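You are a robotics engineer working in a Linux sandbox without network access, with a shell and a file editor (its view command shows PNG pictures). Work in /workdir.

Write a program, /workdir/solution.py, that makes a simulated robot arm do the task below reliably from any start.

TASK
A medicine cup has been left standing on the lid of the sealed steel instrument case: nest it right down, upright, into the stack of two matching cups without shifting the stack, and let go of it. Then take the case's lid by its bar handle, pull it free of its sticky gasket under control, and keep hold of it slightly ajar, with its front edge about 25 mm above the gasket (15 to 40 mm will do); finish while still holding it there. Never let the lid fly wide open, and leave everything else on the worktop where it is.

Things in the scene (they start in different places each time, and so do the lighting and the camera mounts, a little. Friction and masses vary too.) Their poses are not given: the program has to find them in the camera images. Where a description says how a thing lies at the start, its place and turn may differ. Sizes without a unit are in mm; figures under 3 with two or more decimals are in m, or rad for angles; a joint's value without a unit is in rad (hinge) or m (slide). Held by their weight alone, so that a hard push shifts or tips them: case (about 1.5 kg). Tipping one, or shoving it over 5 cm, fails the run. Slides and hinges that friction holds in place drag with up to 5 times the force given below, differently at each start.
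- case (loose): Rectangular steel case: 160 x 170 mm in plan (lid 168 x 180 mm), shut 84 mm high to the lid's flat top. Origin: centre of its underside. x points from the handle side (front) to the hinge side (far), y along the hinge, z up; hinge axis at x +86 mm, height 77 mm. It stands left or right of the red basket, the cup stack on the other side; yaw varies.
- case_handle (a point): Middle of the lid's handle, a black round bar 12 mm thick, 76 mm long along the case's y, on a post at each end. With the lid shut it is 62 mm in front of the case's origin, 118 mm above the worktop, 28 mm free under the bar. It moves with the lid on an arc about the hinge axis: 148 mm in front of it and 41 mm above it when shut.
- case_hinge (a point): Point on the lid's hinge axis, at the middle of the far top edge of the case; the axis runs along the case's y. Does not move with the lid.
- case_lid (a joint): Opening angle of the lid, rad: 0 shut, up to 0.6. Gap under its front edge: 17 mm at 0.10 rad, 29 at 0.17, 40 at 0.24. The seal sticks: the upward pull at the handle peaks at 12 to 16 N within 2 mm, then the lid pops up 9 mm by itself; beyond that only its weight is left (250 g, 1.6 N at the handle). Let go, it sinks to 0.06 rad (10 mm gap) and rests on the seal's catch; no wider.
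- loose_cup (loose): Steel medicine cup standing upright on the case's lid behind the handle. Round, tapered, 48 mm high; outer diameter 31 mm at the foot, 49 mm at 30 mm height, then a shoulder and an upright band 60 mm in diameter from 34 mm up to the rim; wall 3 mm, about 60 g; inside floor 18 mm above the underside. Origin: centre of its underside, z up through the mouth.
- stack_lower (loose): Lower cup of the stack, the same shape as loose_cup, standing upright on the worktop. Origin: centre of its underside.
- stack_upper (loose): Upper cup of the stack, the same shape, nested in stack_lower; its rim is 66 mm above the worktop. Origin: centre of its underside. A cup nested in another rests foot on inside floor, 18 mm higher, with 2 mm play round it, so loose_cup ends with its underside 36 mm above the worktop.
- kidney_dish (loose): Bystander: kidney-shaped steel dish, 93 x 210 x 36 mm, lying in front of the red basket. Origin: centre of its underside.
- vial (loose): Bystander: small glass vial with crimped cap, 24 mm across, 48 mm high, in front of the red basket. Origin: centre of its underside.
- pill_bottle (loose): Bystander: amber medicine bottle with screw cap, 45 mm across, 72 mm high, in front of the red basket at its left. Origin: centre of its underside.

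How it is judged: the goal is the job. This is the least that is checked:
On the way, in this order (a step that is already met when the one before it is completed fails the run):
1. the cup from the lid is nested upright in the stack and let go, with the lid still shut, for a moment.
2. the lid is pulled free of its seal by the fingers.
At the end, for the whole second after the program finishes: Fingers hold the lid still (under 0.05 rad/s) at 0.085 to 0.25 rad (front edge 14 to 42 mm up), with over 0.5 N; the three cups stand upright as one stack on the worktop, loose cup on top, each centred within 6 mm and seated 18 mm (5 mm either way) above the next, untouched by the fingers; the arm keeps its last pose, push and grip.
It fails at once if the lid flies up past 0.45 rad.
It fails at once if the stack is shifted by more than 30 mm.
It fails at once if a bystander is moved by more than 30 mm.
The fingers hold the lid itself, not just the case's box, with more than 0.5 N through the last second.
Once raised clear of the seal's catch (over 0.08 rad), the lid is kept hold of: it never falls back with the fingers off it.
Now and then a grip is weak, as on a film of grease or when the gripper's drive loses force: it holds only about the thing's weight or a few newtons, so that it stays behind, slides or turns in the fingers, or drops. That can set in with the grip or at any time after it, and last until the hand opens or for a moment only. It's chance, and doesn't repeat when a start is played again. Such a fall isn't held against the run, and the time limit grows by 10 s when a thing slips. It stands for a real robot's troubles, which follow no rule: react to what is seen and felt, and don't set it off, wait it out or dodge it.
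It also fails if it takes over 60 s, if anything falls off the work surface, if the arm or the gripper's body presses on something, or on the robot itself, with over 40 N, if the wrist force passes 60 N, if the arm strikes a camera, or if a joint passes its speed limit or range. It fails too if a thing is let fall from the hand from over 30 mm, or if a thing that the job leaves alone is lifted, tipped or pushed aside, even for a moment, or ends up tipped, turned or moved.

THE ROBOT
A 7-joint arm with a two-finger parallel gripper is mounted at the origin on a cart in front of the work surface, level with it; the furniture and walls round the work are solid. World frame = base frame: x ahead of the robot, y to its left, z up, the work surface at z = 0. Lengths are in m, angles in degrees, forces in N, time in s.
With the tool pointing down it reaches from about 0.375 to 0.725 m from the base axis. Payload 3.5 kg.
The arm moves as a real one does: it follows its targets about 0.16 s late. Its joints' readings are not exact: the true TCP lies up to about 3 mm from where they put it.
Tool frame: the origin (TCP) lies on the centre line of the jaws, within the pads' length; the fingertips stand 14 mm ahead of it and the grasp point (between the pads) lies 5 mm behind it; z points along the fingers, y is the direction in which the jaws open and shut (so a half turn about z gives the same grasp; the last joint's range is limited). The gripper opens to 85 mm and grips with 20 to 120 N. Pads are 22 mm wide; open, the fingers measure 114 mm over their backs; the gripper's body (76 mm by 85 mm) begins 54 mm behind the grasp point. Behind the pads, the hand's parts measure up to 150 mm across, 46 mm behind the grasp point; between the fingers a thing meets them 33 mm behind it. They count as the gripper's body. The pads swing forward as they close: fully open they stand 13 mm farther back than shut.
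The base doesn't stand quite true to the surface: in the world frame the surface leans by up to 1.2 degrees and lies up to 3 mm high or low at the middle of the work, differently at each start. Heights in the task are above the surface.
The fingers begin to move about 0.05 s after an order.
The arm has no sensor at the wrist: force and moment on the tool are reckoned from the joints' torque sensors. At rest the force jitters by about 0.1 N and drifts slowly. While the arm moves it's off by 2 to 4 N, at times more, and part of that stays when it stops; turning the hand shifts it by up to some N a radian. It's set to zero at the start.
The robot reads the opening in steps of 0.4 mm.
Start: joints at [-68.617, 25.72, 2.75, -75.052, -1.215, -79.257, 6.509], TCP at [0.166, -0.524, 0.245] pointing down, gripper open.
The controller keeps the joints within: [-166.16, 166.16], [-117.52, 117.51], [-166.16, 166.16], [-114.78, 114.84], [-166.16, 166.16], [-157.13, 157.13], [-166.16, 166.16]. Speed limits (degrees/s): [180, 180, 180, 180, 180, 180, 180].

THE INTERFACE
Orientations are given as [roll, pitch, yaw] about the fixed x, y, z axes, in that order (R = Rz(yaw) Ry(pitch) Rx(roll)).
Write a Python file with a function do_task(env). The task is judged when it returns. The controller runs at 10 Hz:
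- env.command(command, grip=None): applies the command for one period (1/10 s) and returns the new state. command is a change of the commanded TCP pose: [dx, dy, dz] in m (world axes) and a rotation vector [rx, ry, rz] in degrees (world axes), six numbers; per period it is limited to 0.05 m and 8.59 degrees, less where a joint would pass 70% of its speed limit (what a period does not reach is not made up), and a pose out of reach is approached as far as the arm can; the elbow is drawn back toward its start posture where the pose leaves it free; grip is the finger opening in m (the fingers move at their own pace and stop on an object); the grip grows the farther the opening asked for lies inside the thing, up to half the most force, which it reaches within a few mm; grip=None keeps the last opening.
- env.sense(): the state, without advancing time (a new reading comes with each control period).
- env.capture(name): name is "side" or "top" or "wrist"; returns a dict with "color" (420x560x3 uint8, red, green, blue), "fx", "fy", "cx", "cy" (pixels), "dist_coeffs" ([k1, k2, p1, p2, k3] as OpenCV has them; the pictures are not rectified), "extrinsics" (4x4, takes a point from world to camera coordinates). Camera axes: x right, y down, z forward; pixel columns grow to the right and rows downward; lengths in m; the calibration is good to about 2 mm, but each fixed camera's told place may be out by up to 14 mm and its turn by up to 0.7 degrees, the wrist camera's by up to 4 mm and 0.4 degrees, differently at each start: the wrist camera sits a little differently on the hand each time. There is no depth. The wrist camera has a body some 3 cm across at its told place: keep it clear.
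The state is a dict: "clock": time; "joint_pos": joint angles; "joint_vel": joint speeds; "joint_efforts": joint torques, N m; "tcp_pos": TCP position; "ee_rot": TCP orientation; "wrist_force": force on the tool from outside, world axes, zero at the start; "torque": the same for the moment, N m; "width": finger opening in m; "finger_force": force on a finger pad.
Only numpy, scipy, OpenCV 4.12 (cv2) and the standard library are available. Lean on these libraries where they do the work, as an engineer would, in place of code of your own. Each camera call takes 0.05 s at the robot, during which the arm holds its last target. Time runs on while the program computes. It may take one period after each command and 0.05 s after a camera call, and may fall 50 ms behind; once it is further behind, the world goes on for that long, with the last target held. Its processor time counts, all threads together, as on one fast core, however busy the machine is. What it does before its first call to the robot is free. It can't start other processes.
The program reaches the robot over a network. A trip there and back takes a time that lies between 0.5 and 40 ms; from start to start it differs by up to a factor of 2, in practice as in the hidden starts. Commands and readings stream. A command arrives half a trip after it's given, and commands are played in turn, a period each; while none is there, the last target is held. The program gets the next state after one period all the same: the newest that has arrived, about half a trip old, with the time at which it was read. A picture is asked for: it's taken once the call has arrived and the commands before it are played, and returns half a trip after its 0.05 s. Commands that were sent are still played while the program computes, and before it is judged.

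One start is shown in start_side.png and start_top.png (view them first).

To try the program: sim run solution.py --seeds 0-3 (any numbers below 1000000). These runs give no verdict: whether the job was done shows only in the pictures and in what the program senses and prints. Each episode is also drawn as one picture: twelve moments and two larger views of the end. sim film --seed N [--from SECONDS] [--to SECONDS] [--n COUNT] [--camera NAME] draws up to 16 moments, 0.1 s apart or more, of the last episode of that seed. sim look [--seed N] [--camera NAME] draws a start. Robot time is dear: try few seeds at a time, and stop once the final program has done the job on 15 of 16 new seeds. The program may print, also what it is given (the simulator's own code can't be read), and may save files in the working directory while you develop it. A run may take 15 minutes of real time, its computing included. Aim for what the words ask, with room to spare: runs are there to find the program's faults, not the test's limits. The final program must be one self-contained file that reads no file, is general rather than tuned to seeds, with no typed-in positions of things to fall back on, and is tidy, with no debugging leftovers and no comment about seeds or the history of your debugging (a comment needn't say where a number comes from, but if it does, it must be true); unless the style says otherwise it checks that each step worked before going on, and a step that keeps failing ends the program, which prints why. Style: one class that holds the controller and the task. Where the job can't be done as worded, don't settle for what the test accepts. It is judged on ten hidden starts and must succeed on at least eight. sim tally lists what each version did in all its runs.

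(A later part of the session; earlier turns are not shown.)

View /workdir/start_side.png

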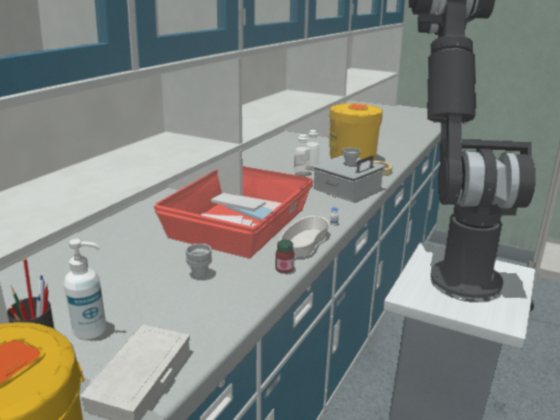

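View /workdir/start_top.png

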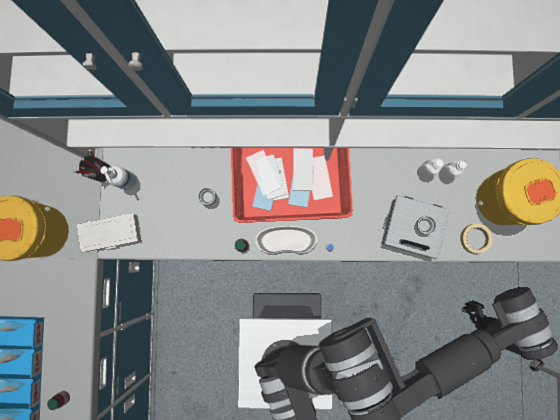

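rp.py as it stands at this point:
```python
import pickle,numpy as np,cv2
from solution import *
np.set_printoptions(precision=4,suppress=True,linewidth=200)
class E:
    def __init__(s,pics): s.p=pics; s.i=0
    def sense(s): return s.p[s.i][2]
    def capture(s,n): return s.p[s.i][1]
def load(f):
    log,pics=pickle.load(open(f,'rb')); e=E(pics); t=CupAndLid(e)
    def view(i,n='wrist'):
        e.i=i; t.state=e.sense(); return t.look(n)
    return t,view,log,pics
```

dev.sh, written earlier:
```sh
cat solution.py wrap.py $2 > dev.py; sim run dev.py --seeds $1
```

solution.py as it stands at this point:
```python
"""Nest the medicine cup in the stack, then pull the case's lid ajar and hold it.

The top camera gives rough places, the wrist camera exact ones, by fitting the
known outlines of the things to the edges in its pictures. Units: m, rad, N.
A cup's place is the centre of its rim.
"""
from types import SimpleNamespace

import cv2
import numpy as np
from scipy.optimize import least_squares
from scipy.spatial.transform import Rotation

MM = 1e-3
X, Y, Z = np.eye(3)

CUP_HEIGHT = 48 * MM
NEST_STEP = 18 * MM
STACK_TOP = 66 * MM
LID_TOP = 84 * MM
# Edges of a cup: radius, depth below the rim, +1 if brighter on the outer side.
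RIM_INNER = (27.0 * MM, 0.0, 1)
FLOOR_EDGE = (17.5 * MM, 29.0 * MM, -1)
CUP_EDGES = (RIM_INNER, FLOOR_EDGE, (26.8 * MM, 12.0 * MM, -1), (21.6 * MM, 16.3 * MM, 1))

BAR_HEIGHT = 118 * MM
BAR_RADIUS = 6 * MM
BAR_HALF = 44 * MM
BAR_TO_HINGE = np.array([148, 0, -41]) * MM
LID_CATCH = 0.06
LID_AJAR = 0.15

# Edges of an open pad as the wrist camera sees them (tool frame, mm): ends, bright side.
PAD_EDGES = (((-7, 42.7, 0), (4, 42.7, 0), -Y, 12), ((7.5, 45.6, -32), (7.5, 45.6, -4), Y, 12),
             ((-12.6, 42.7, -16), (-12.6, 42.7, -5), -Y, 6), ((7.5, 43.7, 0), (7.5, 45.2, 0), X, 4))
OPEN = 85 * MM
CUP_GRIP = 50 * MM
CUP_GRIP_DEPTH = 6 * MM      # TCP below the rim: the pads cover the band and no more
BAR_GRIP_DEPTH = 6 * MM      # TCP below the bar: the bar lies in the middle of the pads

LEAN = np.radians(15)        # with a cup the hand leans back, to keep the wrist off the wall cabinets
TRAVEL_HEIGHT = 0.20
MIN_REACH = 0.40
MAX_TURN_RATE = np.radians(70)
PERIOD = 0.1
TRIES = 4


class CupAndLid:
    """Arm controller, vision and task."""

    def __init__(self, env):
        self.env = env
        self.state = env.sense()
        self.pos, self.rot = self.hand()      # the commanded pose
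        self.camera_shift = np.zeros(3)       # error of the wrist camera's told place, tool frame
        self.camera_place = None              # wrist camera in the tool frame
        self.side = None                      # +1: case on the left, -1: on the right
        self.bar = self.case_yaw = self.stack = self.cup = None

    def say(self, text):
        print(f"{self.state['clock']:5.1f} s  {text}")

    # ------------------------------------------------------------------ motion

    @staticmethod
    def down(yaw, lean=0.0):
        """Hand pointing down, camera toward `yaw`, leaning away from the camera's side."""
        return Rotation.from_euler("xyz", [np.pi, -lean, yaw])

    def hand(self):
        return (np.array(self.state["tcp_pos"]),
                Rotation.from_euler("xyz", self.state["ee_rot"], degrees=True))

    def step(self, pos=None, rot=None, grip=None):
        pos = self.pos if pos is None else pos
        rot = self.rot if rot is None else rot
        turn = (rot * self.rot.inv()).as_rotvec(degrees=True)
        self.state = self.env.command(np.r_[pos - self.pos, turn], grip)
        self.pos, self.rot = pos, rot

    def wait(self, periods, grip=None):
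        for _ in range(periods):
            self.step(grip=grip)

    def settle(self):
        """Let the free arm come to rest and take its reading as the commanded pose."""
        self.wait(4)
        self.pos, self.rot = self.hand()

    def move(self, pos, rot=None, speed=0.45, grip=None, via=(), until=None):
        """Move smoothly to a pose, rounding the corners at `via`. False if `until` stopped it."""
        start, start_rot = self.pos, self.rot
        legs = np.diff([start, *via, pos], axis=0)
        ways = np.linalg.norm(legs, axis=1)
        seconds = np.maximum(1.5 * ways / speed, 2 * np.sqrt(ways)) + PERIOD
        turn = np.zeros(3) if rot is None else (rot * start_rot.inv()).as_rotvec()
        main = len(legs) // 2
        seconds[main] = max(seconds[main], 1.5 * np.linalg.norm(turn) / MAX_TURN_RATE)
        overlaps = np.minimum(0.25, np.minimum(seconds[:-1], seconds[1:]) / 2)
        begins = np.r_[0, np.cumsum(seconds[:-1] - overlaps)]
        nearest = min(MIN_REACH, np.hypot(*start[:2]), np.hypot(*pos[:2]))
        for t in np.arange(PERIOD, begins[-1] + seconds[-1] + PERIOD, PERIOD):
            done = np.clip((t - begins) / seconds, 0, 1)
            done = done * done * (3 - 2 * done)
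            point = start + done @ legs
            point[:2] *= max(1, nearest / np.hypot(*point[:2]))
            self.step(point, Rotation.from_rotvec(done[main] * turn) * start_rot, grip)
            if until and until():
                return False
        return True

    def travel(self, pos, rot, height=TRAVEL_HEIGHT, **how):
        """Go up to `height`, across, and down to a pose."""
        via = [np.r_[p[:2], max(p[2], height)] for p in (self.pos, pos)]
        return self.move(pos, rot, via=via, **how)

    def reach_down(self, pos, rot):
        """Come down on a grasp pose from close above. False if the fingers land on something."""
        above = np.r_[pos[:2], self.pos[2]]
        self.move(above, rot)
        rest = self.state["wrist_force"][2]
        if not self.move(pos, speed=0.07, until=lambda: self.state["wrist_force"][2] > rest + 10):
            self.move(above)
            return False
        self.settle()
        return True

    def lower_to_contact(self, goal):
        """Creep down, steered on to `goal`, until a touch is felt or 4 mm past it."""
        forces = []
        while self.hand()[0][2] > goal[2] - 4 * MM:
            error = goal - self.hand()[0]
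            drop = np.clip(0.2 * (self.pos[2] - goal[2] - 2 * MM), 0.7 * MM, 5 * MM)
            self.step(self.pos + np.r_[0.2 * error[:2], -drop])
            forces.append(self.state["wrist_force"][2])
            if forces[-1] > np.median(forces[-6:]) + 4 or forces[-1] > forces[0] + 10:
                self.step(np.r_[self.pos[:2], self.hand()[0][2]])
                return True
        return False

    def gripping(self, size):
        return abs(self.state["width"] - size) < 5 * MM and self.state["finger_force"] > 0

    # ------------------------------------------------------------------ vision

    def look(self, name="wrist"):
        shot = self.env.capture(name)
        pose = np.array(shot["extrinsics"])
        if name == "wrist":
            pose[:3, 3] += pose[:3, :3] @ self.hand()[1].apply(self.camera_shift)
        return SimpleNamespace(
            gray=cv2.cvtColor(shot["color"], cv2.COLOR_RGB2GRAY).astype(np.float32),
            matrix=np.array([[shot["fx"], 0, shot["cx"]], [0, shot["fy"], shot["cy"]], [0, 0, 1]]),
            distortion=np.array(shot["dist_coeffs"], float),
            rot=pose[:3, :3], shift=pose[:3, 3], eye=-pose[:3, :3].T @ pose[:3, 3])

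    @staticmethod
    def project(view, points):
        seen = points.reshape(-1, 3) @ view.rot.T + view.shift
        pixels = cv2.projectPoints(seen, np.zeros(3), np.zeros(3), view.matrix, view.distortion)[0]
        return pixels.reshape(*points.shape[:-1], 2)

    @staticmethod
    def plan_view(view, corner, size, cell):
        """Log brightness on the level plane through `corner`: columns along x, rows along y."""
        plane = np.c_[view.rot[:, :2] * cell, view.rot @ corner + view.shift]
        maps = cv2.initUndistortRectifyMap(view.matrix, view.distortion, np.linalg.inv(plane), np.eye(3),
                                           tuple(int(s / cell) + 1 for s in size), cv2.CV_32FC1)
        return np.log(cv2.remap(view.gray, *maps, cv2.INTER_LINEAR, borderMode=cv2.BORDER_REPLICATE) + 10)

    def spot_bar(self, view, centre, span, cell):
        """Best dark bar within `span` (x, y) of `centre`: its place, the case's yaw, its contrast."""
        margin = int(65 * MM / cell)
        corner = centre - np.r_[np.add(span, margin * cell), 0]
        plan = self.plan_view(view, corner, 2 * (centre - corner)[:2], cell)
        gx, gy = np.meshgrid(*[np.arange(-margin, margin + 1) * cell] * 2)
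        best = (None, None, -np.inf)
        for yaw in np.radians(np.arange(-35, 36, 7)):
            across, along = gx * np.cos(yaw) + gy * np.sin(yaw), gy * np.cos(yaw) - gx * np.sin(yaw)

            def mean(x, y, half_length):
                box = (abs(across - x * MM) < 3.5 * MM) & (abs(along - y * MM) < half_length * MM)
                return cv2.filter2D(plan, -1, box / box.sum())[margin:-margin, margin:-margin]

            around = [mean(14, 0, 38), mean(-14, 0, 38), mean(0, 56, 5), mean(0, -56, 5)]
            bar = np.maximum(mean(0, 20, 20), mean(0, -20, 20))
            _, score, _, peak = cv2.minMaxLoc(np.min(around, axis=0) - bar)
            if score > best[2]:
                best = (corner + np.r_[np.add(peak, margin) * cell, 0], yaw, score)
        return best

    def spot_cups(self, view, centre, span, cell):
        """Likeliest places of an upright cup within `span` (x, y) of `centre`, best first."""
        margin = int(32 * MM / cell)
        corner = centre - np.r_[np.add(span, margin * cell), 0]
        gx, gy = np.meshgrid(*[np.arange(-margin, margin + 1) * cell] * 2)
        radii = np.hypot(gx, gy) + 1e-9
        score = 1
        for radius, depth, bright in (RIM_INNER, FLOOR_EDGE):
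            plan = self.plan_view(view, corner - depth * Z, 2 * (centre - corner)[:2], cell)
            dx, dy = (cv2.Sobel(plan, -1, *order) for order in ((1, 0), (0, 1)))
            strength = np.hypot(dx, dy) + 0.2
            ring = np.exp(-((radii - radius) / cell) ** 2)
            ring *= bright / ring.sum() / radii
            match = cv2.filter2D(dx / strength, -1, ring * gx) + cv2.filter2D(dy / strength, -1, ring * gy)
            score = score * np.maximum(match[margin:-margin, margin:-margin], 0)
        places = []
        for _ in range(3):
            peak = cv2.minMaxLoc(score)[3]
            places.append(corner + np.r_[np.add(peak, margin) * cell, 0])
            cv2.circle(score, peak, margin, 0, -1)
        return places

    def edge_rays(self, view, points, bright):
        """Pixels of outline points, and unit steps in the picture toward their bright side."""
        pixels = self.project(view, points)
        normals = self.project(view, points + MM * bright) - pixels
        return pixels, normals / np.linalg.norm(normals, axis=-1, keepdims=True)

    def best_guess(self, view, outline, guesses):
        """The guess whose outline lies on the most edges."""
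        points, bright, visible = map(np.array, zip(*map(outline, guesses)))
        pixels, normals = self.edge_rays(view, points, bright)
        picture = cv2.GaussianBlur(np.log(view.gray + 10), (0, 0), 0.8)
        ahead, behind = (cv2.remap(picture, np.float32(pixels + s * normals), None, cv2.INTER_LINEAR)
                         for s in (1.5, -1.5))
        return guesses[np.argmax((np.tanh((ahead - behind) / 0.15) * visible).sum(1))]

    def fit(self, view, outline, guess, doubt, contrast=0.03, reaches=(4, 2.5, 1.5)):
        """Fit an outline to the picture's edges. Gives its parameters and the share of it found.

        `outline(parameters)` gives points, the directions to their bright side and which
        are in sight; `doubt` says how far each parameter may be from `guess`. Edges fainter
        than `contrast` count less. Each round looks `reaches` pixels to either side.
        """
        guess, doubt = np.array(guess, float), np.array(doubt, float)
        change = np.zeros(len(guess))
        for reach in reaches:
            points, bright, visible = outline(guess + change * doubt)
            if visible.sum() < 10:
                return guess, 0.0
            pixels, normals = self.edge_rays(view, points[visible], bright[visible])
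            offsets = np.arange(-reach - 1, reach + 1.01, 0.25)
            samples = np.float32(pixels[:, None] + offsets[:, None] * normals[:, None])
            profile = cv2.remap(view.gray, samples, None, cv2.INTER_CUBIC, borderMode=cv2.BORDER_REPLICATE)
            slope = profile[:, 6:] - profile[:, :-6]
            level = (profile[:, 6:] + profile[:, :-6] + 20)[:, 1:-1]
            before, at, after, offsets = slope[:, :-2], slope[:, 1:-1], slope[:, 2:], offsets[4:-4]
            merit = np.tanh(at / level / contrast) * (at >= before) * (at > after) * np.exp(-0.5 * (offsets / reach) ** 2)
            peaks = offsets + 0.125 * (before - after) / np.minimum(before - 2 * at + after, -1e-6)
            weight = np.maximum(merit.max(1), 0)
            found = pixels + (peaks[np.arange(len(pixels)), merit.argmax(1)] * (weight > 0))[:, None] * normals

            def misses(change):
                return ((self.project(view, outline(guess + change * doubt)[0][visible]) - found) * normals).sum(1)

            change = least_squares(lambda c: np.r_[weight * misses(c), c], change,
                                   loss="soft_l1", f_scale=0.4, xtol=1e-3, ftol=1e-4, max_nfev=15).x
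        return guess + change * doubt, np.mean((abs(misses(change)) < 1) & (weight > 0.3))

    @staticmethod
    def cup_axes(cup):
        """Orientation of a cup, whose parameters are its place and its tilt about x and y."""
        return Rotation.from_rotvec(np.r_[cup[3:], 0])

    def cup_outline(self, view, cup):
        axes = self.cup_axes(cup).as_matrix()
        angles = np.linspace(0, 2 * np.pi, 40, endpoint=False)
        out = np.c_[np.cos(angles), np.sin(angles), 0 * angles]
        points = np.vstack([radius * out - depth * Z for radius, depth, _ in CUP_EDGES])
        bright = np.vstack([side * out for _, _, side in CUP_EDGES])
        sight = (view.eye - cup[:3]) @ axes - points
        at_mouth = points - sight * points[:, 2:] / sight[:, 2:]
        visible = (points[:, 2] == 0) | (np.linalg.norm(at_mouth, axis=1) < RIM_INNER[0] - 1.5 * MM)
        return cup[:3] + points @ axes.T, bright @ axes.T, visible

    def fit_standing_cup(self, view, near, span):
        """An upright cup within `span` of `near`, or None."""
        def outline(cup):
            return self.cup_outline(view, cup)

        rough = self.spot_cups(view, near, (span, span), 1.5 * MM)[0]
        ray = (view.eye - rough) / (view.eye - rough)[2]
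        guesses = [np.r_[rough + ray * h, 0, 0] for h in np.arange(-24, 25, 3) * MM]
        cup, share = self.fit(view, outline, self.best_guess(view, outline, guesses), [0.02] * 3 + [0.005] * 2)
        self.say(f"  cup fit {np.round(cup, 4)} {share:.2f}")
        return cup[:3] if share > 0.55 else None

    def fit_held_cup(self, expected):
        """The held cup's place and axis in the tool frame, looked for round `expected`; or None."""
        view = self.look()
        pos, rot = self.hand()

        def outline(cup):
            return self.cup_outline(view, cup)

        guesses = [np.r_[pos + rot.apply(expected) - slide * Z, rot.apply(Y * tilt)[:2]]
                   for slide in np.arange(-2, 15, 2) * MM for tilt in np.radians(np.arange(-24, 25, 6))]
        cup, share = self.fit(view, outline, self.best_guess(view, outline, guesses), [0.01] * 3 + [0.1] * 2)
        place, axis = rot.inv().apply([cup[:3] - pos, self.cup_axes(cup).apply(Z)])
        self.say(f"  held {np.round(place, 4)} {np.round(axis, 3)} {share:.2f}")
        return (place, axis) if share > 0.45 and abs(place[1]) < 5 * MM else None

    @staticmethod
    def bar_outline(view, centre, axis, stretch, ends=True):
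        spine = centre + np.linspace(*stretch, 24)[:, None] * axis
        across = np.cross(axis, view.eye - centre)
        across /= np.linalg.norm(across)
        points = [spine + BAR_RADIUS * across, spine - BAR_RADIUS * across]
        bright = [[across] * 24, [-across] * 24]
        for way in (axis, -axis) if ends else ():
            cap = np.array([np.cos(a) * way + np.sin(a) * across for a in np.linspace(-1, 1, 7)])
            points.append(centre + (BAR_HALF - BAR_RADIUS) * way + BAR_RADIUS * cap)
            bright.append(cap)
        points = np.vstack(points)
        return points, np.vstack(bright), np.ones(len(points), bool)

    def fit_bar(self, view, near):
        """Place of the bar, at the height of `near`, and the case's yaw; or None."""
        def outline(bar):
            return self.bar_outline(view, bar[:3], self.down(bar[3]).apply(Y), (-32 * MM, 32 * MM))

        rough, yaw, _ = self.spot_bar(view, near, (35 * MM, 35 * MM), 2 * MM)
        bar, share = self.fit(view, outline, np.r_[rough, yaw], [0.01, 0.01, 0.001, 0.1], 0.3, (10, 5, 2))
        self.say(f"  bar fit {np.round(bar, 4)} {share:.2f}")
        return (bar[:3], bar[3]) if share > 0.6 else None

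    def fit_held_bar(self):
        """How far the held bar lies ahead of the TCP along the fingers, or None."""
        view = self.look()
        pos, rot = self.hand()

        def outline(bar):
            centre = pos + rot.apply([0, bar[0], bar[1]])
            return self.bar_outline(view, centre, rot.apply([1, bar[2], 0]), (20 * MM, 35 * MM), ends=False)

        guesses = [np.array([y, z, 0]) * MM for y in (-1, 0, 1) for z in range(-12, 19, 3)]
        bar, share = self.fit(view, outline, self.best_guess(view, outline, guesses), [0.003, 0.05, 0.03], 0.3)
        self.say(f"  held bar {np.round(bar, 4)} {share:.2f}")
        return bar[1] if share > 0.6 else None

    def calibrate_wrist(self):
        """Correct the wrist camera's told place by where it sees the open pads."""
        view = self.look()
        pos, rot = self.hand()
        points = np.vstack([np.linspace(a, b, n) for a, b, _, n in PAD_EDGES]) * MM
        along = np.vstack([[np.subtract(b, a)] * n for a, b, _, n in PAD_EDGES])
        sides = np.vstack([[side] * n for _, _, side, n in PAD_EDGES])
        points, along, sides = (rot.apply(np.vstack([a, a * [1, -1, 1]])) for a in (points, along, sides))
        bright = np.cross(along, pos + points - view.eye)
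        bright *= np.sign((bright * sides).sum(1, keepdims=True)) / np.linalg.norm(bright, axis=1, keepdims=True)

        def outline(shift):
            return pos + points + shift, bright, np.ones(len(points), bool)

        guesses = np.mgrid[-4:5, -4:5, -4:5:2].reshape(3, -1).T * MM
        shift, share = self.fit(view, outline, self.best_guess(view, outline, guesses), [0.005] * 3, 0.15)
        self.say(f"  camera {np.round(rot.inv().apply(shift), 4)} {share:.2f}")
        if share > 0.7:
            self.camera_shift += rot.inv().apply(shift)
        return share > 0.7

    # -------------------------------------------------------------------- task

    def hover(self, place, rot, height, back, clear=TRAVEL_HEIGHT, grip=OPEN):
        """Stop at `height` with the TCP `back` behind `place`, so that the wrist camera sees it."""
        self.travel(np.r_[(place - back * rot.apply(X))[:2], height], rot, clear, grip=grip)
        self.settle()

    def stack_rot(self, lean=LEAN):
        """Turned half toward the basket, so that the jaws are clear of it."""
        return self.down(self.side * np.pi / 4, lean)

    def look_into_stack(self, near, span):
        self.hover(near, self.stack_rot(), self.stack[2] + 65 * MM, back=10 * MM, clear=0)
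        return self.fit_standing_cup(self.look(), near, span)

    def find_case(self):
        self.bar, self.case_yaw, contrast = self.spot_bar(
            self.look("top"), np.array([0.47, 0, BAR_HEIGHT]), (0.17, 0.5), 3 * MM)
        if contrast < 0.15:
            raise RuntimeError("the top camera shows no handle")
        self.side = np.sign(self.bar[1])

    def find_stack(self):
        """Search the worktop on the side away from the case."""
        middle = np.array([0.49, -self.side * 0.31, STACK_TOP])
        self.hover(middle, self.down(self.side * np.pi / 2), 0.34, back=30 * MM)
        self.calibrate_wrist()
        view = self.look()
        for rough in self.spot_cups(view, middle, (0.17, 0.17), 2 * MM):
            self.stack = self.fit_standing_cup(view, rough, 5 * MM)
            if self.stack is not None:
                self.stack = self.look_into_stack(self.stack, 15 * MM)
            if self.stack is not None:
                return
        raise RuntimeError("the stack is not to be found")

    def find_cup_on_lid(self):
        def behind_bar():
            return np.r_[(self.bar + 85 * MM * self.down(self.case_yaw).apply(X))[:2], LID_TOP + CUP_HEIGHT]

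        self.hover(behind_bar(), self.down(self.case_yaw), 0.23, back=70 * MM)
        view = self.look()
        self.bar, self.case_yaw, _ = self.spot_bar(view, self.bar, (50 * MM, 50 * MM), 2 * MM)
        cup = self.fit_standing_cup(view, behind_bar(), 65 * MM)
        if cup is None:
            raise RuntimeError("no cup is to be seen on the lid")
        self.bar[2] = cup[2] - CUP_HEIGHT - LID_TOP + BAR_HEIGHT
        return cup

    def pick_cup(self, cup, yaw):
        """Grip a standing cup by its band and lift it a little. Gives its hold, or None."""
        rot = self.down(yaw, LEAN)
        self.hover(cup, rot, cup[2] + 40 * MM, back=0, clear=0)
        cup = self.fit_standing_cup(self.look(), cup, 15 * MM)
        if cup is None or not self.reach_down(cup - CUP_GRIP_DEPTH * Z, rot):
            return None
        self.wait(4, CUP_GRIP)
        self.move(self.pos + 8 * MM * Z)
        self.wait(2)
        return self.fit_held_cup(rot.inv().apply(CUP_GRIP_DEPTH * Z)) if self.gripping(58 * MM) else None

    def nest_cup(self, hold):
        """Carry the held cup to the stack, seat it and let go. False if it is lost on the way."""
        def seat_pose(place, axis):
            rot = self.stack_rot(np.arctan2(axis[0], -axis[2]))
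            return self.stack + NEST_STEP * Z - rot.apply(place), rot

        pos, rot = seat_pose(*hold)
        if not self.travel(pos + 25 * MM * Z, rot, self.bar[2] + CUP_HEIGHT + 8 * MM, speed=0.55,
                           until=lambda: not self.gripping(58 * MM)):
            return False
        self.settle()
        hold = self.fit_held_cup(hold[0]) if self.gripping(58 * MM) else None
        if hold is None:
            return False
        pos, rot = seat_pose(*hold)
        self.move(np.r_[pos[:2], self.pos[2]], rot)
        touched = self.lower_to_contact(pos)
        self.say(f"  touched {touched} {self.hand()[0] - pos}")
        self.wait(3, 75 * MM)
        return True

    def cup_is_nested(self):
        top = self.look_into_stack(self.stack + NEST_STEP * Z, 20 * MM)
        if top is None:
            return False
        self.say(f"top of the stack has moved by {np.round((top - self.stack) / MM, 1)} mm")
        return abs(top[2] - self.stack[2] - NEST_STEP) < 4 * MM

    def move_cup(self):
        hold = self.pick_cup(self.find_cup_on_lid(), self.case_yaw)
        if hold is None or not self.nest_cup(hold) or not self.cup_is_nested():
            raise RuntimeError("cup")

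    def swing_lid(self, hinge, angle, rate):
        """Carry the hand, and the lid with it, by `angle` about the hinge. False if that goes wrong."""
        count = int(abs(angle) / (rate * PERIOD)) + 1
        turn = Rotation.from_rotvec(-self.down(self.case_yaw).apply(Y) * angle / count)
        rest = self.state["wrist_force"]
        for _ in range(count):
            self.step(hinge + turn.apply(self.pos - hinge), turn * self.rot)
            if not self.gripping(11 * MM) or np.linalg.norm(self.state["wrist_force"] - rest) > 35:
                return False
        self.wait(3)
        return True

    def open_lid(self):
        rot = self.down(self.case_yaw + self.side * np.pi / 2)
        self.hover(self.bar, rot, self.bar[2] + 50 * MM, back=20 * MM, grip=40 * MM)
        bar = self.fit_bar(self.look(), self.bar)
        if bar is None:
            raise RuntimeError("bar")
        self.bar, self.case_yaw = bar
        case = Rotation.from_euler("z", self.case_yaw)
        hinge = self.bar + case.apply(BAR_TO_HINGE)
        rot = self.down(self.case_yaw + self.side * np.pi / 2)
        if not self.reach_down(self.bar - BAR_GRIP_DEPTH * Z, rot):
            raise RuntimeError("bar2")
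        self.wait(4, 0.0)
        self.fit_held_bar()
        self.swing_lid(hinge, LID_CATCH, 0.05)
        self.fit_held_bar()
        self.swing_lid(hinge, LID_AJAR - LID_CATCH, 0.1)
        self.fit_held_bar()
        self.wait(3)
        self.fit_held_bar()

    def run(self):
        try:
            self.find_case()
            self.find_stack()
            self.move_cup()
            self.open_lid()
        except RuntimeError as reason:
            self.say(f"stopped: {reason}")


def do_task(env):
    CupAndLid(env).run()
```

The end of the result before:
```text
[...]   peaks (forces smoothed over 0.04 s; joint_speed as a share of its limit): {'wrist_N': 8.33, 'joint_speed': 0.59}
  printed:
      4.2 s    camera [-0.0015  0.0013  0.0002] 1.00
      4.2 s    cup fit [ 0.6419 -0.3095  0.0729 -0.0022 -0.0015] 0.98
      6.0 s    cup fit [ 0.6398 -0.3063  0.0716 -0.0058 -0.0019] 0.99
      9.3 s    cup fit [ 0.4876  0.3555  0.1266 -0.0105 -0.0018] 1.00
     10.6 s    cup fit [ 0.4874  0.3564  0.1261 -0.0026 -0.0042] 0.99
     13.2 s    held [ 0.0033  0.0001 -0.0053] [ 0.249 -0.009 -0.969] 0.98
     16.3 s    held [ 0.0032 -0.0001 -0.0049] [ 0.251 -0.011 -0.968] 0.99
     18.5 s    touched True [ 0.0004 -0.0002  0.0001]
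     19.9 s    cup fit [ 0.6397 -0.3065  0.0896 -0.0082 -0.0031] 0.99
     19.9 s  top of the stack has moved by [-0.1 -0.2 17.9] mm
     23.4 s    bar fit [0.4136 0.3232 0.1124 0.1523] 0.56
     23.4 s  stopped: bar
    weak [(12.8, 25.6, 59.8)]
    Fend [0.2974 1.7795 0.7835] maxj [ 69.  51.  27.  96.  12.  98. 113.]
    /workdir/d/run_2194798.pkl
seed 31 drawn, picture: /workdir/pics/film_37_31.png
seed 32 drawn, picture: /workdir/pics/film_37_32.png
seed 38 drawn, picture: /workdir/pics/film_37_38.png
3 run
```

```bash
cd /workdir; python3 - <<'E'
from rp import *
ims=[]
for f in ('d/run_2194702.pkl','d/run_2194834.pkl','d/run_2194798.pkl'):
    t,view,log,pics=load(f); ims.append([pics[i][1]['color'][...,::-1] for i in (7,8,9)])
    J=np.array([s['joint_vel'] for c,g,s in log]); k=np.unravel_index(abs(J).argmax(),J.shape); print(k,log[k[0]][2]['clock'],J[k[0]])
cv2.imwrite('m.png',np.vstack([np.hstack(r) for r in ims]))
E
```

View /workdir/m.png

```text
(np.int64(133), np.int64(6)) 13.9333 [ 67.5032   0.294   -4.3153  -2.1772 -23.0463  -6.2376  99.828 ]
(np.int64(138), np.int64(6)) 14.3417 [ 75.4358 -12.776   -2.456  -21.7429 -32.7152   0.0349 120.8828]
(np.int64(139), np.int64(6)) 14.4667 [ -69.0355    0.176     7.5884    5.5682   26.2561   -8.6733 -104.9268]
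```

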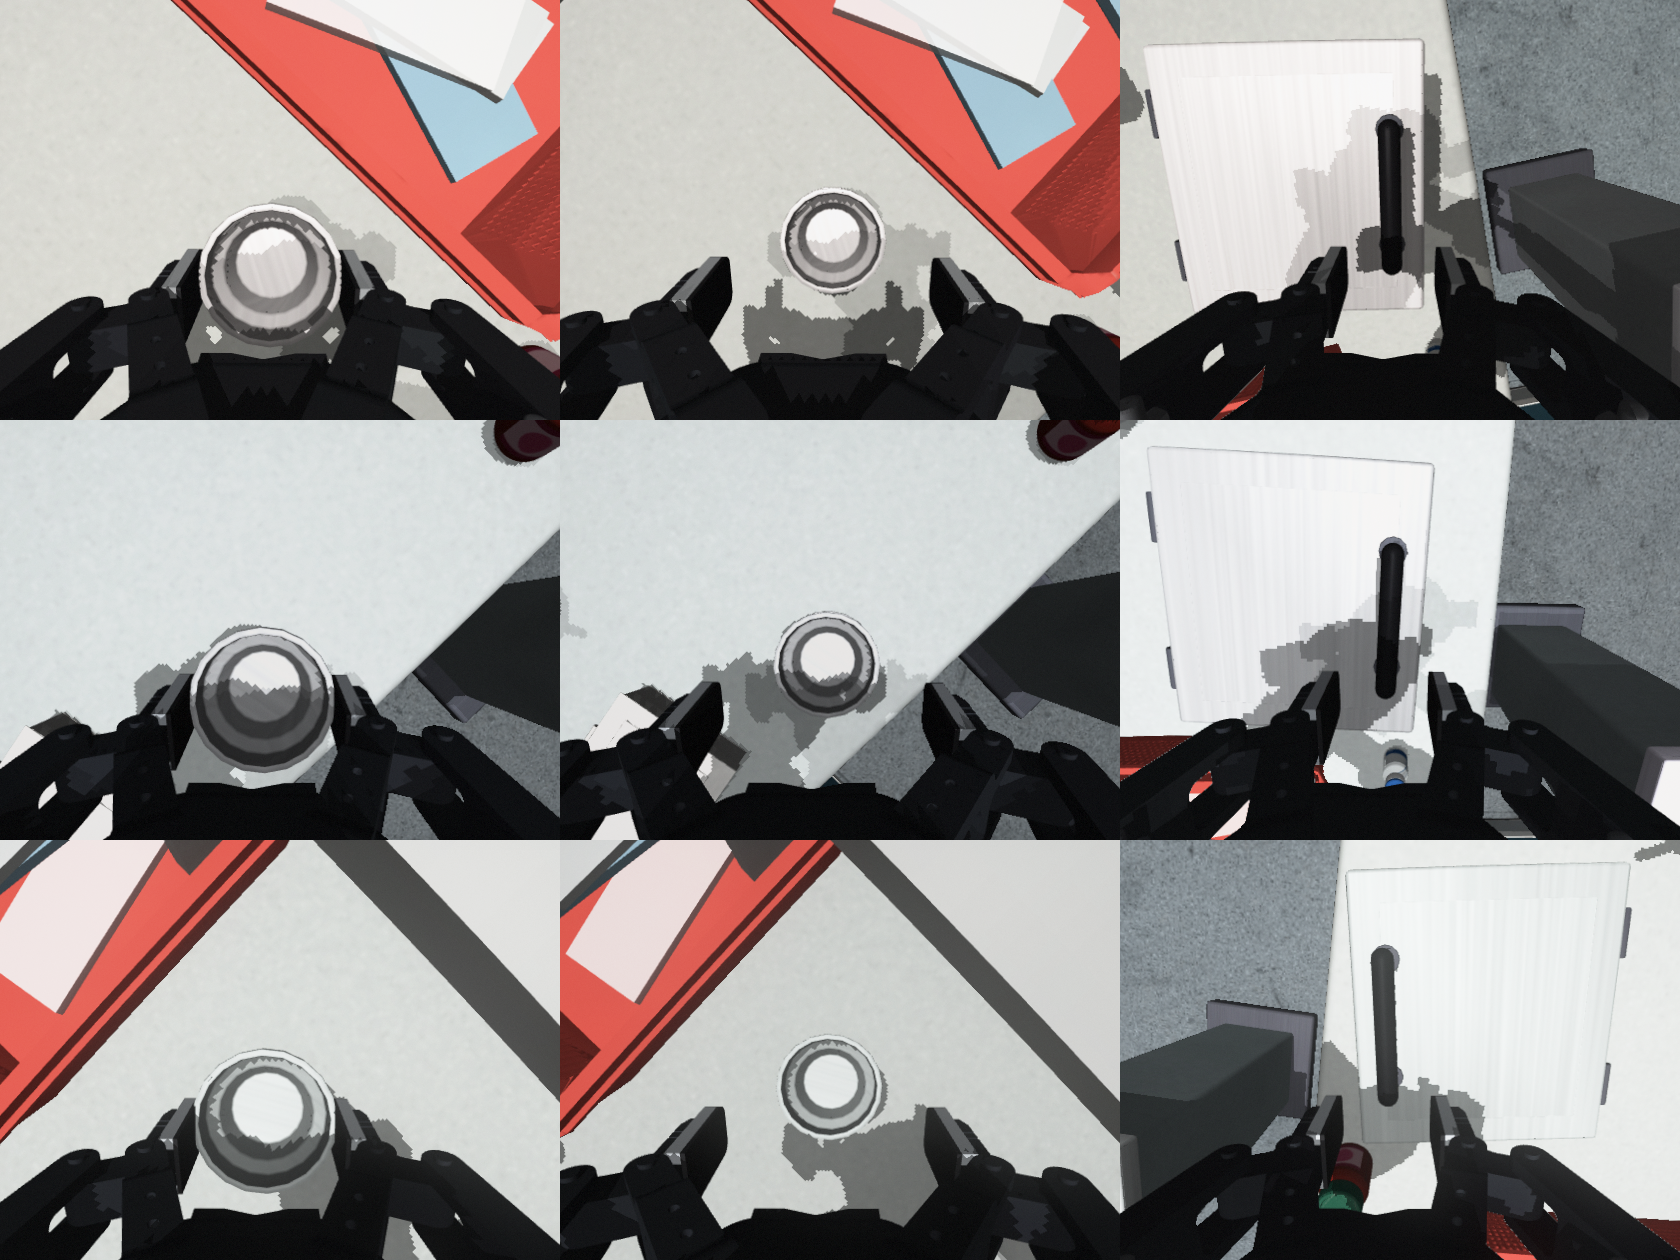

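```bash
cd /workdir; cat > ed.py <<'E'
s=open('solution.py').read()
def sub(a,b,new):
    global s
    i=s.index(a); j=s.index(b,i) if b else len(s); s=s[:i]+new+s[j:]
def rep(a,b):
    global s
    assert a in s,a; s=s.replace(a,b)
def save(): open('solution.py','w').write(s)
E
python3 - <<'E'
exec(open('ed.py').read())
rep("        seconds[main] = max(seconds[main], 1.5 * np.linalg.norm(turn) / MAX_TURN_RATE)\n",
"""        twist = turn[2] - (np.arctan2(pos[1], pos[0]) - np.arctan2(start[1], start[0]))
        seconds[main] = max(seconds[main], 1.5 * np.linalg.norm(turn) / MAX_TURN_RATE,
                            1.5 * abs(twist) / MAX_TWIST_RATE)
""")
rep("MAX_TURN_RATE = np.radians(70)\n","MAX_TURN_RATE = np.radians(75)\nMAX_TWIST_RATE = np.radians(95)   # of the hand against the arm\n")
rep("(weight > 0.3))","(weight > 0.015 / contrast))")
rep("self.side * np.pi / 4, lean","self.side * np.radians(35), lean")
rep("Turned half toward the basket, so that the jaws are clear of it.","Turned so that the fingers are clear of both the basket and the shelf.")
rep("np.array([0.49, -self.side * 0.31, STACK_TOP])","np.array([0.51, -self.side * 0.32, STACK_TOP])")
rep("middle, (0.17, 0.17)","middle, (0.18, 0.17)")
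sub("    def bar_outline(","    def fit_held_bar",'''    def bar_outline(view, centre, axis, stretch):
        spine = centre + np.linspace(*stretch, 24)[:, None] * axis
        across = np.cross(axis, view.eye - centre)
        across /= np.linalg.norm(across)
        return (np.vstack([spine + BAR_RADIUS * across, spine - BAR_RADIUS * across]),
                np.repeat([across, -across], 24, axis=0), np.ones(48, bool))

    def fit_bar(self, view, near):
        """Place of the bar, at the height of `near`, and the case's yaw; or None."""
        rough, yaw, _ = self.spot_bar(view, near, (25 * MM, 25 * MM), 2 * MM)
        across = self.down(yaw).apply(X)

        def outline(bar):
            return self.bar_outline(view, rough + bar[0] * across, self.bar_rot(bar[1]).apply(X),
                                    (-15 * MM, 30 * MM))

        bar, share = self.fit(view, outline, [0, yaw], [0.01, 0.1], 0.3, (10, 5, 2))
        self.say(f"  bar fit {np.round(bar, 4)} {share:.2f}")
        return (rough + bar[0] * across, bar[1]) if share > 0.5 else None

''')
rep(", ends=False)",")")
rep("BAR_HALF = 44 * MM\n","")
rep("        self.camera_place = None              # wrist camera in the tool frame\n","")
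rep("self.stack = self.cup = None","self.stack = None")
rep("    def look_into_stack(",'''    def bar_rot(self, case_yaw):
        """Jaws across the bar."""
        return self.down(case_yaw + self.side * np.pi / 2)

    def look_into_stack(''')
sub("    def pick_cup(","    def nest_cup",'''    def find_cup_again(self, lost_at):
        """Look round `lost_at` for the loose cup, standing on the worktop, the stack or the lid."""
        middle = np.array([0.53, np.clip(lost_at[1], -0.3, 0.3), 0])
        self.hover(middle, self.down(0), 0.34, back=20 * MM)
        view = self.look()
        for height in (CUP_HEIGHT, STACK_TOP + NEST_STEP, LID_TOP + CUP_HEIGHT):
            for rough in self.spot_cups(view, middle + height * Z, (0.17, 0.26), 2 * MM):
                cup = self.fit_standing_cup(view, rough, 5 * MM)
                if cup is not None and (not self.over_stack(cup) or cup[2] > self.stack[2] + NEST_STEP / 2):
                    return cup
        raise RuntimeError("the cup has fallen and is not standing upright anywhere in sight")

    def over_stack(self, place):
        return np.linalg.norm((place - self.stack)[:2]) < 35 * MM

    def grip_yaw(self, cup):
        """Turn of the hand that keeps the jaws off the handle and the walls of basket and case."""
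        if self.over_stack(cup):
            return self.stack_rot().as_euler("xyz")[2]
        if cup[2] > LID_TOP:
            return self.case_yaw
        return 0.0 if abs(cup[1]) < 0.09 else -np.sign(cup[1]) * np.radians(70)

    def pick_cup(self, cup):
        """Grip a standing cup by its band and lift it a little. Gives its hold, or lets go and gives None."""
        rot = self.down(self.grip_yaw(cup), LEAN)
        self.hover(cup, rot, max(cup[2] + 40 * MM, 0.11), back=0, clear=0)
        cup = self.fit_standing_cup(self.look(), cup, 15 * MM)
        if cup is None or not self.reach_down(cup - CUP_GRIP_DEPTH * Z, rot):
            self.say("could not reach the cup")
            return None
        grasp = self.pos
        expected = self.rot.inv().apply(cup - grasp)
        self.wait(4, CUP_GRIP)
        self.move(grasp + 8 * MM * Z)
        self.wait(2)
        hold = self.fit_held_cup(expected) if self.gripping(CUP_WIDTH, FIRM) else None
        if hold is not None and hold[0][2] - expected[2] < 3.5 * MM:
            return hold
        self.say("the cup did not come up firmly")
        self.lower_to_contact(grasp + 4 * MM * Z)
        self.wait(3, OPEN)
        return None

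''')
sub("    def nest_cup(","    def swing_lid",'''    def nest_cup(self, hold):
        """Carry the held cup to the stack, seat it and let go. Gives up if it is lost on the way."""
        def seat_pose(place, axis):
            rot = self.stack_rot(np.arctan2(axis[0], -axis[2]))
            return self.stack + NEST_STEP * Z - rot.apply(place), rot

        pos, rot = seat_pose(*hold)
        self.travel(pos + 25 * MM * Z, rot, self.bar[2] + CUP_HEIGHT + 8 * MM, speed=0.55,
                    until=lambda: not self.gripping(CUP_WIDTH))
        self.settle()
        if not self.gripping(CUP_WIDTH):
            self.say("the cup slipped out of the fingers")
            return
        pos, rot = seat_pose(*(self.fit_held_cup(hold[0]) or hold))
        self.move(np.r_[pos[:2], self.pos[2]], rot)
        touched = self.lower_to_contact(pos)
        self.say(f"  touched {touched} {self.hand()[0] - pos}")
        self.wait(3, 75 * MM)

    def cup_is_nested(self):
        top = self.look_into_stack(self.stack + NEST_STEP * Z, 20 * MM)
        if top is None:
            return False
        rise, aside = top[2] - self.stack[2], np.linalg.norm((top - self.stack)[:2])
        self.say(f"the stack's top rim is {rise / MM:.1f} mm higher than before and {aside / MM:.1f} mm aside")
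        self.stack[:2] = top[:2]
        return abs(rise - NEST_STEP) < 4 * MM

    def move_cup(self):
        cup = self.find_cup_on_lid()
        for _ in range(TRIES):
            hold = self.pick_cup(cup)
            if hold is not None:
                self.nest_cup(hold)
            left_at = self.pos
            if self.over_stack(left_at) and self.cup_is_nested():
                return
            if hold is None:
                self.hover(cup, self.rot, max(cup[2] + 60 * MM, 0.11), back=10 * MM, clear=0)
                cup = self.fit_standing_cup(self.look(), cup, 25 * MM)
            if hold is not None or cup is None:
                cup = self.find_cup_again(left_at)
                if self.over_stack(cup) and self.cup_is_nested():
                    return
        raise RuntimeError(f"the cup is not nested after {TRIES} tries")

''')
sub("    def swing_lid(","    def run(",'''    @staticmethod
    def lid_angle(bar_rise):
        """Opening angle at which the bar is `bar_rise` higher than with the lid shut."""
        reach, height = BAR_TO_HINGE[0], -BAR_TO_HINGE[2]
        return np.arcsin((height + bar_rise) / np.hypot(reach, height)) - np.arctan2(height, reach)

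    def to_hinge(self, angle):
        """From the bar to the hinge axis, with the lid open by `angle`."""
        return Rotation.from_euler("yz", [angle, self.case_yaw]).apply(BAR_TO_HINGE)

    def swing_lid(self, hinge, angle, rate):
        """Turn the hand, and the lid with it, by `angle` about the hinge; stop if the bar is lost or jams."""
        count = int(abs(angle) / (rate * PERIOD)) + 1
        turn = Rotation.from_rotvec(Rotation.from_euler("z", self.case_yaw).apply(Y) * angle / count)
        rest = self.state["wrist_force"]
        for _ in range(count):
            self.step(hinge + turn.apply(self.pos - hinge), turn * self.rot)
            if not self.gripping(BAR_WIDTH) or np.linalg.norm(self.state["wrist_force"] - rest) > 35:
                break
        self.wait(3)

    def held_bar(self):
        """The bar's depth between the pads and its place; or None."""
        depth = self.fit_held_bar() if self.gripping(BAR_WIDTH) else None
        pos, rot = self.hand()
        return None if depth is None else (depth, pos + rot.apply(depth * Z))

    def grip_bar(self, angle):
        """Take hold of the bar of the lid, which rests at about `angle`. Gives `held_bar`."""
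        near = self.bar + self.to_hinge(0) - self.to_hinge(angle)
        self.hover(near, self.bar_rot(self.case_yaw), near[2] + 50 * MM, back=20 * MM,
                   clear=TRAVEL_HEIGHT * (np.linalg.norm(self.pos - near) > 0.08), grip=40 * MM)
        seen = self.fit_bar(self.look(), near)
        if seen is None:
            return None
        bar, self.case_yaw = seen
        if not self.reach_down(bar - BAR_GRIP_DEPTH * Z, self.bar_rot(self.case_yaw)):
            return None
        self.unloaded = self.state["wrist_force"][2]
        self.wait(4, 0.0)
        return self.held_bar()

    def open_lid(self):
        """Break the seal, check, raise the lid, check, and check again that it stays."""
        angle, shut_height = 0.0, None
        for _ in range(TRIES):
            held = self.grip_bar(angle)
            if held is None:
                self.say("no hold on the handle")
                self.wait(3, 40 * MM)
                continue
            depth, bar = held
            shut_height = bar[2] if shut_height is None else shut_height
            angle = self.lid_angle(bar[2] - shut_height)
            hinge = bar + self.to_hinge(angle)
            for goal, rate in ((LID_CATCH, 0.05), (LID_AJAR, 0.1), (LID_AJAR, 0.1)):
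                swing = goal - angle if goal - angle > 0.015 else 0.0
                self.swing_lid(hinge, swing, rate)
                held = self.held_bar()
                angle = self.lid_angle(held[1][2] - shut_height) if held else angle
                pull = self.unloaded - self.state["wrist_force"][2]
                self.say(f"  angle {angle:.3f} pull {pull:.1f}")
                if not held or held[0] - depth > 4 * MM or not self.gripping(BAR_WIDTH, FIRM):
                    self.say("the handle is slipping")
                    break
                if abs(angle - goal) > 0.03 or pull > CASE_LIFTING:
                    self.say("the lid does not come free")
                    break
            else:
                self.say(f"holding the lid at {angle:.3f} rad")
                return
            rest = LID_CATCH if angle > LID_CATCH / 3 else 0.0
            self.swing_lid(hinge, min(rest - angle, 0), 0.15)
            self.wait(3, 40 * MM)
            angle = rest
        raise RuntimeError(f"the lid is not held ajar after {TRIES} tries")

''')
rep('''    def gripping(self, size):
        return abs(self.state["width"] - size) < 5 * MM and self.state["finger_force"] > 0''','''    def gripping(self, width, force=0.0):
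        return abs(self.state["width"] - width) < 5 * MM and self.state["finger_force"] > force''')
rep("CUP_GRIP = 50 * MM\n","CUP_GRIP = 50 * MM\nCUP_WIDTH = 58 * MM          # openings read in a grip\nBAR_WIDTH = 11 * MM\nFIRM = 25.0                  # least pad force of a sound grip\n")
rep("LID_AJAR = 0.15\n","LID_AJAR = 0.15\nCASE_LIFTING = 7.0           # a lasting pull above this is the case's weight, not the lid's\n")
save()
E
bash dev.sh 38-45 | grep -v "cup fit"
```

```text
seed 38: ran (30.26 s, 0.09 s of it while the program computed)
  peaks (forces smoothed over 0.04 s; joint_speed as a share of its limit): {'wrist_N': 7.74, 'joint_speed': 0.53}
  printed:
      3.9 s    camera [-0.0015  0.0013  0.0003] 1.00
     13.0 s    held [ 0.003   0.0002 -0.0059] [ 0.244 -0.008 -0.97 ] 0.97
     16.1 s    held [ 0.0029  0.     -0.0058] [ 0.241 -0.01  -0.97 ] 0.97
     18.3 s    touched True [ 0.0005 -0.0002  0.0003]
     19.7 s  the stack's top rim is 18.1 mm higher than before and 0.6 mm aside
     23.1 s    bar fit [-0.0005  0.1521] 0.98
     25.6 s    held bar [-0.0002 -0.0026  0.0054] 1.00
     27.2 s    held bar [-0.     -0.0055  0.0114] 0.94
     27.2 s    angle 0.080 pull 2.4
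     28.3 s    held bar [-0.     -0.0045  0.0057] 1.00
     28.3 s    angle 0.144 pull 2.5
     28.8 s    held bar [-0.     -0.0046  0.0052] 1.00
     28.8 s    angle 0.145 pull 3.1
     28.8 s  holding the lid at 0.145 rad
    weak []
    Fend [-0.5897  4.2919 -3.0602] maxj [ 69.  49.  30.  96.  15. 100. 112.]
    /workdir/d/run_2196781.pkl
seed 39: ran (29.81 s, 0.13 s of it while the program computed)
  peaks (forces smoothed over 0.04 s; joint_speed as a share of its limit): {'wrist_N': 14.85, 'joint_speed': 0.62}
  printed:
      4.0 s    camera [0.0019 0.0024 0.0014] 1.00
     12.7 s    held [ 0.0013  0.0001 -0.0055] [ 0.25   0.02  -0.968] 1.00
     15.7 s    held [ 0.0013  0.0002 -0.0055] [ 0.251  0.019 -0.968] 1.00
     17.9 s    touched True [ 0.0001 -0.      0.0001]
     19.3 s  the stack's top rim is 18.0 mm higher than before and 0.8 mm aside
     22.5 s    bar fit [0.0006 0.0384] 0.98
     25.1 s    held bar [-0.0002 -0.0028  0.0061] 0.88
     26.6 s    held bar [-0.0001 -0.0024  0.0007] 0.85
     26.6 s    angle 0.061 pull -0.5
     27.9 s    held bar [-0.     -0.0027 -0.0032] 0.90
     27.9 s    angle 0.154 pull 0.8
     28.3 s    held bar [ 0.     -0.003  -0.0061] 0.88
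     28.3 s    angle 0.155 pull -2.2
     28.3 s  holding the lid at 0.155 rad
    weak []
    Fend [-3.3435  1.2259  0.5878] maxj [ 68.  42.  33. 101.  26. 101. 139.]
    /workdir/d/run_2196789.pkl
seed 40: ran (30.96 s, 0.09 s of it while the program computed)
  peaks (forces smoothed over 0.04 s; joint_speed as a share of its limit): {'wrist_N': 12.12, 'joint_speed': 0.48}
  printed:
      3.9 s    camera [-0.0003 -0.002   0.0043] 1.00
     13.1 s    held [ 0.0018  0.0001 -0.0057] [ 0.267 -0.006 -0.964] 0.97
     16.4 s    held [ 0.0016  0.0002 -0.0053] [ 0.266 -0.005 -0.964] 1.00
     18.7 s    touched True [ 0.0003 -0.0005  0.0001]
     20.1 s  the stack's top rim is 18.3 mm higher than before and 0.3 mm aside
     23.6 s    bar fit [ 0.0009 -0.4568] 1.00
     26.1 s    held bar [ 0.0001 -0.0062  0.    ] 1.00
     27.6 s    held bar [ 0.0001 -0.006  -0.0006] 1.00
     27.6 s    angle 0.060 pull 1.9
     29.0 s    held bar [ 0.     -0.0061  0.0013] 1.00
     29.0 s    angle 0.152 pull 4.2
     29.5 s    held bar [ 0.     -0.0061  0.0011] 1.00
     29.5 s    angle 0.152 pull 2.2
     29.5 s  holding the lid at 0.152 rad
    weak []
    Fend [-0.419   1.8764 -2.0135] maxj [ 69.  44.  33. 106.  29. 101. 138.]
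    /workdir/d/run_2196991.pkl
seed 41: ran (30.67 s, 0.1 s of it while the program computed)
  peaks (forces smoothed over 0.04 s; joint_speed as a share of its limit): {'wrist_N': 7.82, 'joint_speed': 0.5}
  printed:
      4.0 s    camera [ 0.0026  0.0005 -0.0016] 0.99
     13.1 s    held [ 0.0028  0.     -0.0055] [ 0.259 -0.018 -0.966] 0.94
     16.2 s    held [ 0.0027 -0.0001 -0.0053] [ 0.257 -0.021 -0.966] 0.96
     18.4 s    touched True [ 0.0005 -0.0001  0.0002]
     19.8 s  the stack's top rim is 18.1 mm higher than before and 0.5 mm aside
     23.3 s    bar fit [0.0014 0.1456] 0.96
     25.8 s    held bar [ 0.     -0.0053  0.    ] 1.00
     27.4 s    held bar [-0.0002 -0.0047  0.0077] 1.00
     27.4 s    angle 0.056 pull 3.6
     28.7 s    held bar [-0.0001 -0.0047  0.0026] 1.00
     28.7 s    angle 0.151 pull 4.8
     29.2 s    held bar [-0.     -0.0051  0.0004] 1.00
     29.2 s    angle 0.155 pull 4.8
     29.2 s  holding the lid at 0.155 rad
    weak []
    Fend [ 1.5096 -0.6441 -3.3762] maxj [ 69.  51.  30.  92.  16. 101. 112.]
    /workdir/d/run_2196852.pkl
seed 42: ran (36.97 s, 0.1 s of it while the program computed)
  peaks (forces smoothed over 0.04 s; joint_speed as a share of its limit): {'wrist_N': 14.57, 'joint_speed': 0.7}
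  printed:
      4.0 s    camera [-0.0001 -0.001   0.0013] 1.00
     12.8 s  the cup did not come up firmly
     19.5 s    held [ 0.0018  0.0002 -0.0055] [ 0.261  0.014 -0.965] 0.97
     22.6 s    held [ 0.0018  0.0001 -0.0056] [ 0.258  0.016 -0.966] 0.99
     25.0 s    touched True [ 0.     -0.0001  0.0002]
     26.4 s  the stack's top rim is 18.2 mm higher than before and 0.3 mm aside
     29.7 s    bar fit [0.0025 0.0074] 1.00
     32.1 s    held bar [-0.     -0.006  -0.0008] 1.00
     33.7 s    held bar [-0.     -0.0054 -0.0017] 1.00
     33.7 s    angle 0.056 pull -0.4
     35.0 s    held bar [ 0.0001 -0.0058 -0.0027] 1.00
     35.0 s    angle 0.153 pull 1.3
     35.5 s    held bar [ 0.0002 -0.0057 -0.0058] 1.00
     35.5 s    angle 0.152 pull 1.0
     35.5 s  holding the lid at 0.152 rad
    weak [(12.5, 3.2, 58.4), (12.6, 1.8, 58.4), (12.7, 1.6, 58.4), (12.8, 1.5, 58.4), (12.9, 1.4, 58.4), (13.0, 1.5, 58.4), (13.1, 1.7, 58.4), (13.2, 1.7, 58.4), (13.3, 1.8, 58.4), (13.4, 1.8, 58.4), (13.5, 2.4, 58.4), (13.6, 1.8, 58.4)]
    Fend [-2.9314 -0.8264 -1.9908] maxj [ 69.  33.  30. 111.  24. 100. 112.]
    /workdir/d/run_2198055.pkl
seed 43: ran (31.24 s, 0.07 s of it while the program computed)
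  peaks (forces smoothed over 0.04 s; joint_speed as a share of its limit): {'wrist_N': 9.56, 'joint_speed': 0.52}
  printed:
      3.9 s    camera [0.0032 0.0005 0.0007] 1.00
     13.2 s    held [ 0.0021  0.0002 -0.0057] [ 0.252 -0.005 -0.968] 0.99
     16.4 s    held [ 0.0022  0.0001 -0.0057] [ 0.254 -0.003 -0.967] 0.99
     18.8 s    touched True [ 0.0004 -0.0003 -0.0002]
     20.2 s  the stack's top rim is 17.8 mm higher than before and 0.5 mm aside
     23.8 s    bar fit [0.0013 0.3944] 1.00
     26.4 s    held bar [ 0.     -0.0051  0.0004] 1.00
     27.9 s    held bar [ 0.0001 -0.0045 -0.0011] 1.00
     27.9 s    angle 0.055 pull 1.5
     29.3 s    held bar [ 0.0002 -0.0051  0.0029] 1.00
     29.3 s    angle 0.155 pull 2.9
     29.7 s    held bar [ 0.0001 -0.0044 -0.0012] 1.00
     29.7 s    angle 0.151 pull 2.2
     29.7 s  holding the lid at 0.151 rad
    weak []
    Fend [-3.9516 -1.4701 -2.0634] maxj [ 69.  39.  30. 103.  18. 101. 112.]
    /workdir/d/run_2197779.pkl
seed 44: ran (30.27 s, 0.11 s of it while the program computed)
  peaks (forces smoothed over 0.04 s; joint_speed as a share of its limit): {'wrist_N': 9.25, 'joint_speed': 0.59}
  printed:
      4.0 s    camera [ 0.     -0.002  -0.0013] 0.99
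     12.9 s    held [ 0.003   0.0001 -0.0058] [ 0.258 -0.013 -0.966] 0.98
     16.0 s    held [ 0.0029  0.     -0.0057] [ 0.252 -0.007 -0.968] 0.99
     18.2 s    touched True [ 0.0005 -0.0002  0.0002]
     19.6 s  the stack's top rim is 18.1 mm higher than before and 0.3 mm aside
     23.0 s    bar fit [0.0007 0.0697] 1.00
     25.5 s    held bar [-0.0001 -0.0034 -0.0031] 1.00
     27.1 s    held bar [-0.0001 -0.0046  0.009 ] 1.00
     27.1 s    angle 0.069 pull 3.1
     28.3 s    held bar [-0.     -0.0045  0.0009] 1.00
     28.3 s    angle 0.150 pull 2.4
     28.8 s    held bar [ 0.0001 -0.004  -0.0049] 1.00
     28.8 s    angle 0.147 pull 3.0
     28.8 s  holding the lid at 0.147 rad
    weak []
    Fend [-4.6825 -3.6219 -0.9757] maxj [ 69.  41.  30.  97.  15. 101. 112.]
    /workdir/d/run_2197752.pkl
seed 45: ran (36.22 s, 0.05 s of it while the program computed)
  peaks (forces smoothed over 0.04 s; joint_speed as a share of its limit): {'wrist_N': 12.06, 'joint_speed': 0.7}
  printed:
      3.9 s    camera [-0.0017  0.0003  0.0026] 1.00
     12.6 s  the cup did not come up firmly
     19.3 s    held [ 0.002   0.0001 -0.0052] [ 0.27  -0.002 -0.963] 1.00
     22.2 s    held [ 0.0022  0.0001 -0.0053] [ 0.273  0.004 -0.962] 0.99
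     24.4 s    touched True [0.0003 0.0003 0.0002]
     25.8 s  the stack's top rim is 18.3 mm higher than before and 0.4 mm aside
     28.8 s    bar fit [-0.0017  0.1459] 1.00
     31.4 s    held bar [ 0.0001 -0.0061 -0.0023] 1.00
     32.9 s    held bar [ 0.     -0.0053  0.0027] 1.00
     32.9 s    angle 0.057 pull 3.7
     34.3 s    held bar [ 0.0001 -0.0053  0.0016] 1.00
     34.3 s    angle 0.150 pull 2.5
     34.7 s    held bar [ 0.     -0.0049  0.0042] 1.00
     34.7 s    angle 0.148 pull 3.7
     34.7 s  holding the lid at 0.148 rad
    weak [(12.2, 35.3, 59.5), (12.3, 19.6, 60.2), (12.4, 19.0, 60.2), (12.5, 19.0, 60.2), (12.6, 19.0, 60.2), (12.7, 19.0, 60.2), (12.8, 19.0, 60.2), (12.9, 19.0, 60.2), (13.0, 19.0, 60.2), (13.1, 19.0, 60.2), (13.2, 19.0, 60.2), (13.3, 19.0, 60.2)]
    Fend [-2.9875  1.7666 -1.8878] maxj [ 69.  36.  30. 113.  32. 101. 112.]
    /workdir/d/run_2198060.pkl
seed 38 drawn, picture: /workdir/pics/film_45_38.png
seed 39 drawn, picture: /workdir/pics/film_45_39.png
seed 40 drawn, picture: /workdir/pics/film_45_40.png
seed 41 drawn, picture: /workdir/pics/film_45_41.png
seed 42 drawn, picture: /workdir/pics/film_45_42.png
seed 43 drawn, picture: /workdir/pics/film_45_43.png
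seed 44 drawn, picture: /workdir/pics/film_45_44.png
seed 45 drawn, picture: /workdir/pics/film_45_45.png
8 run
```

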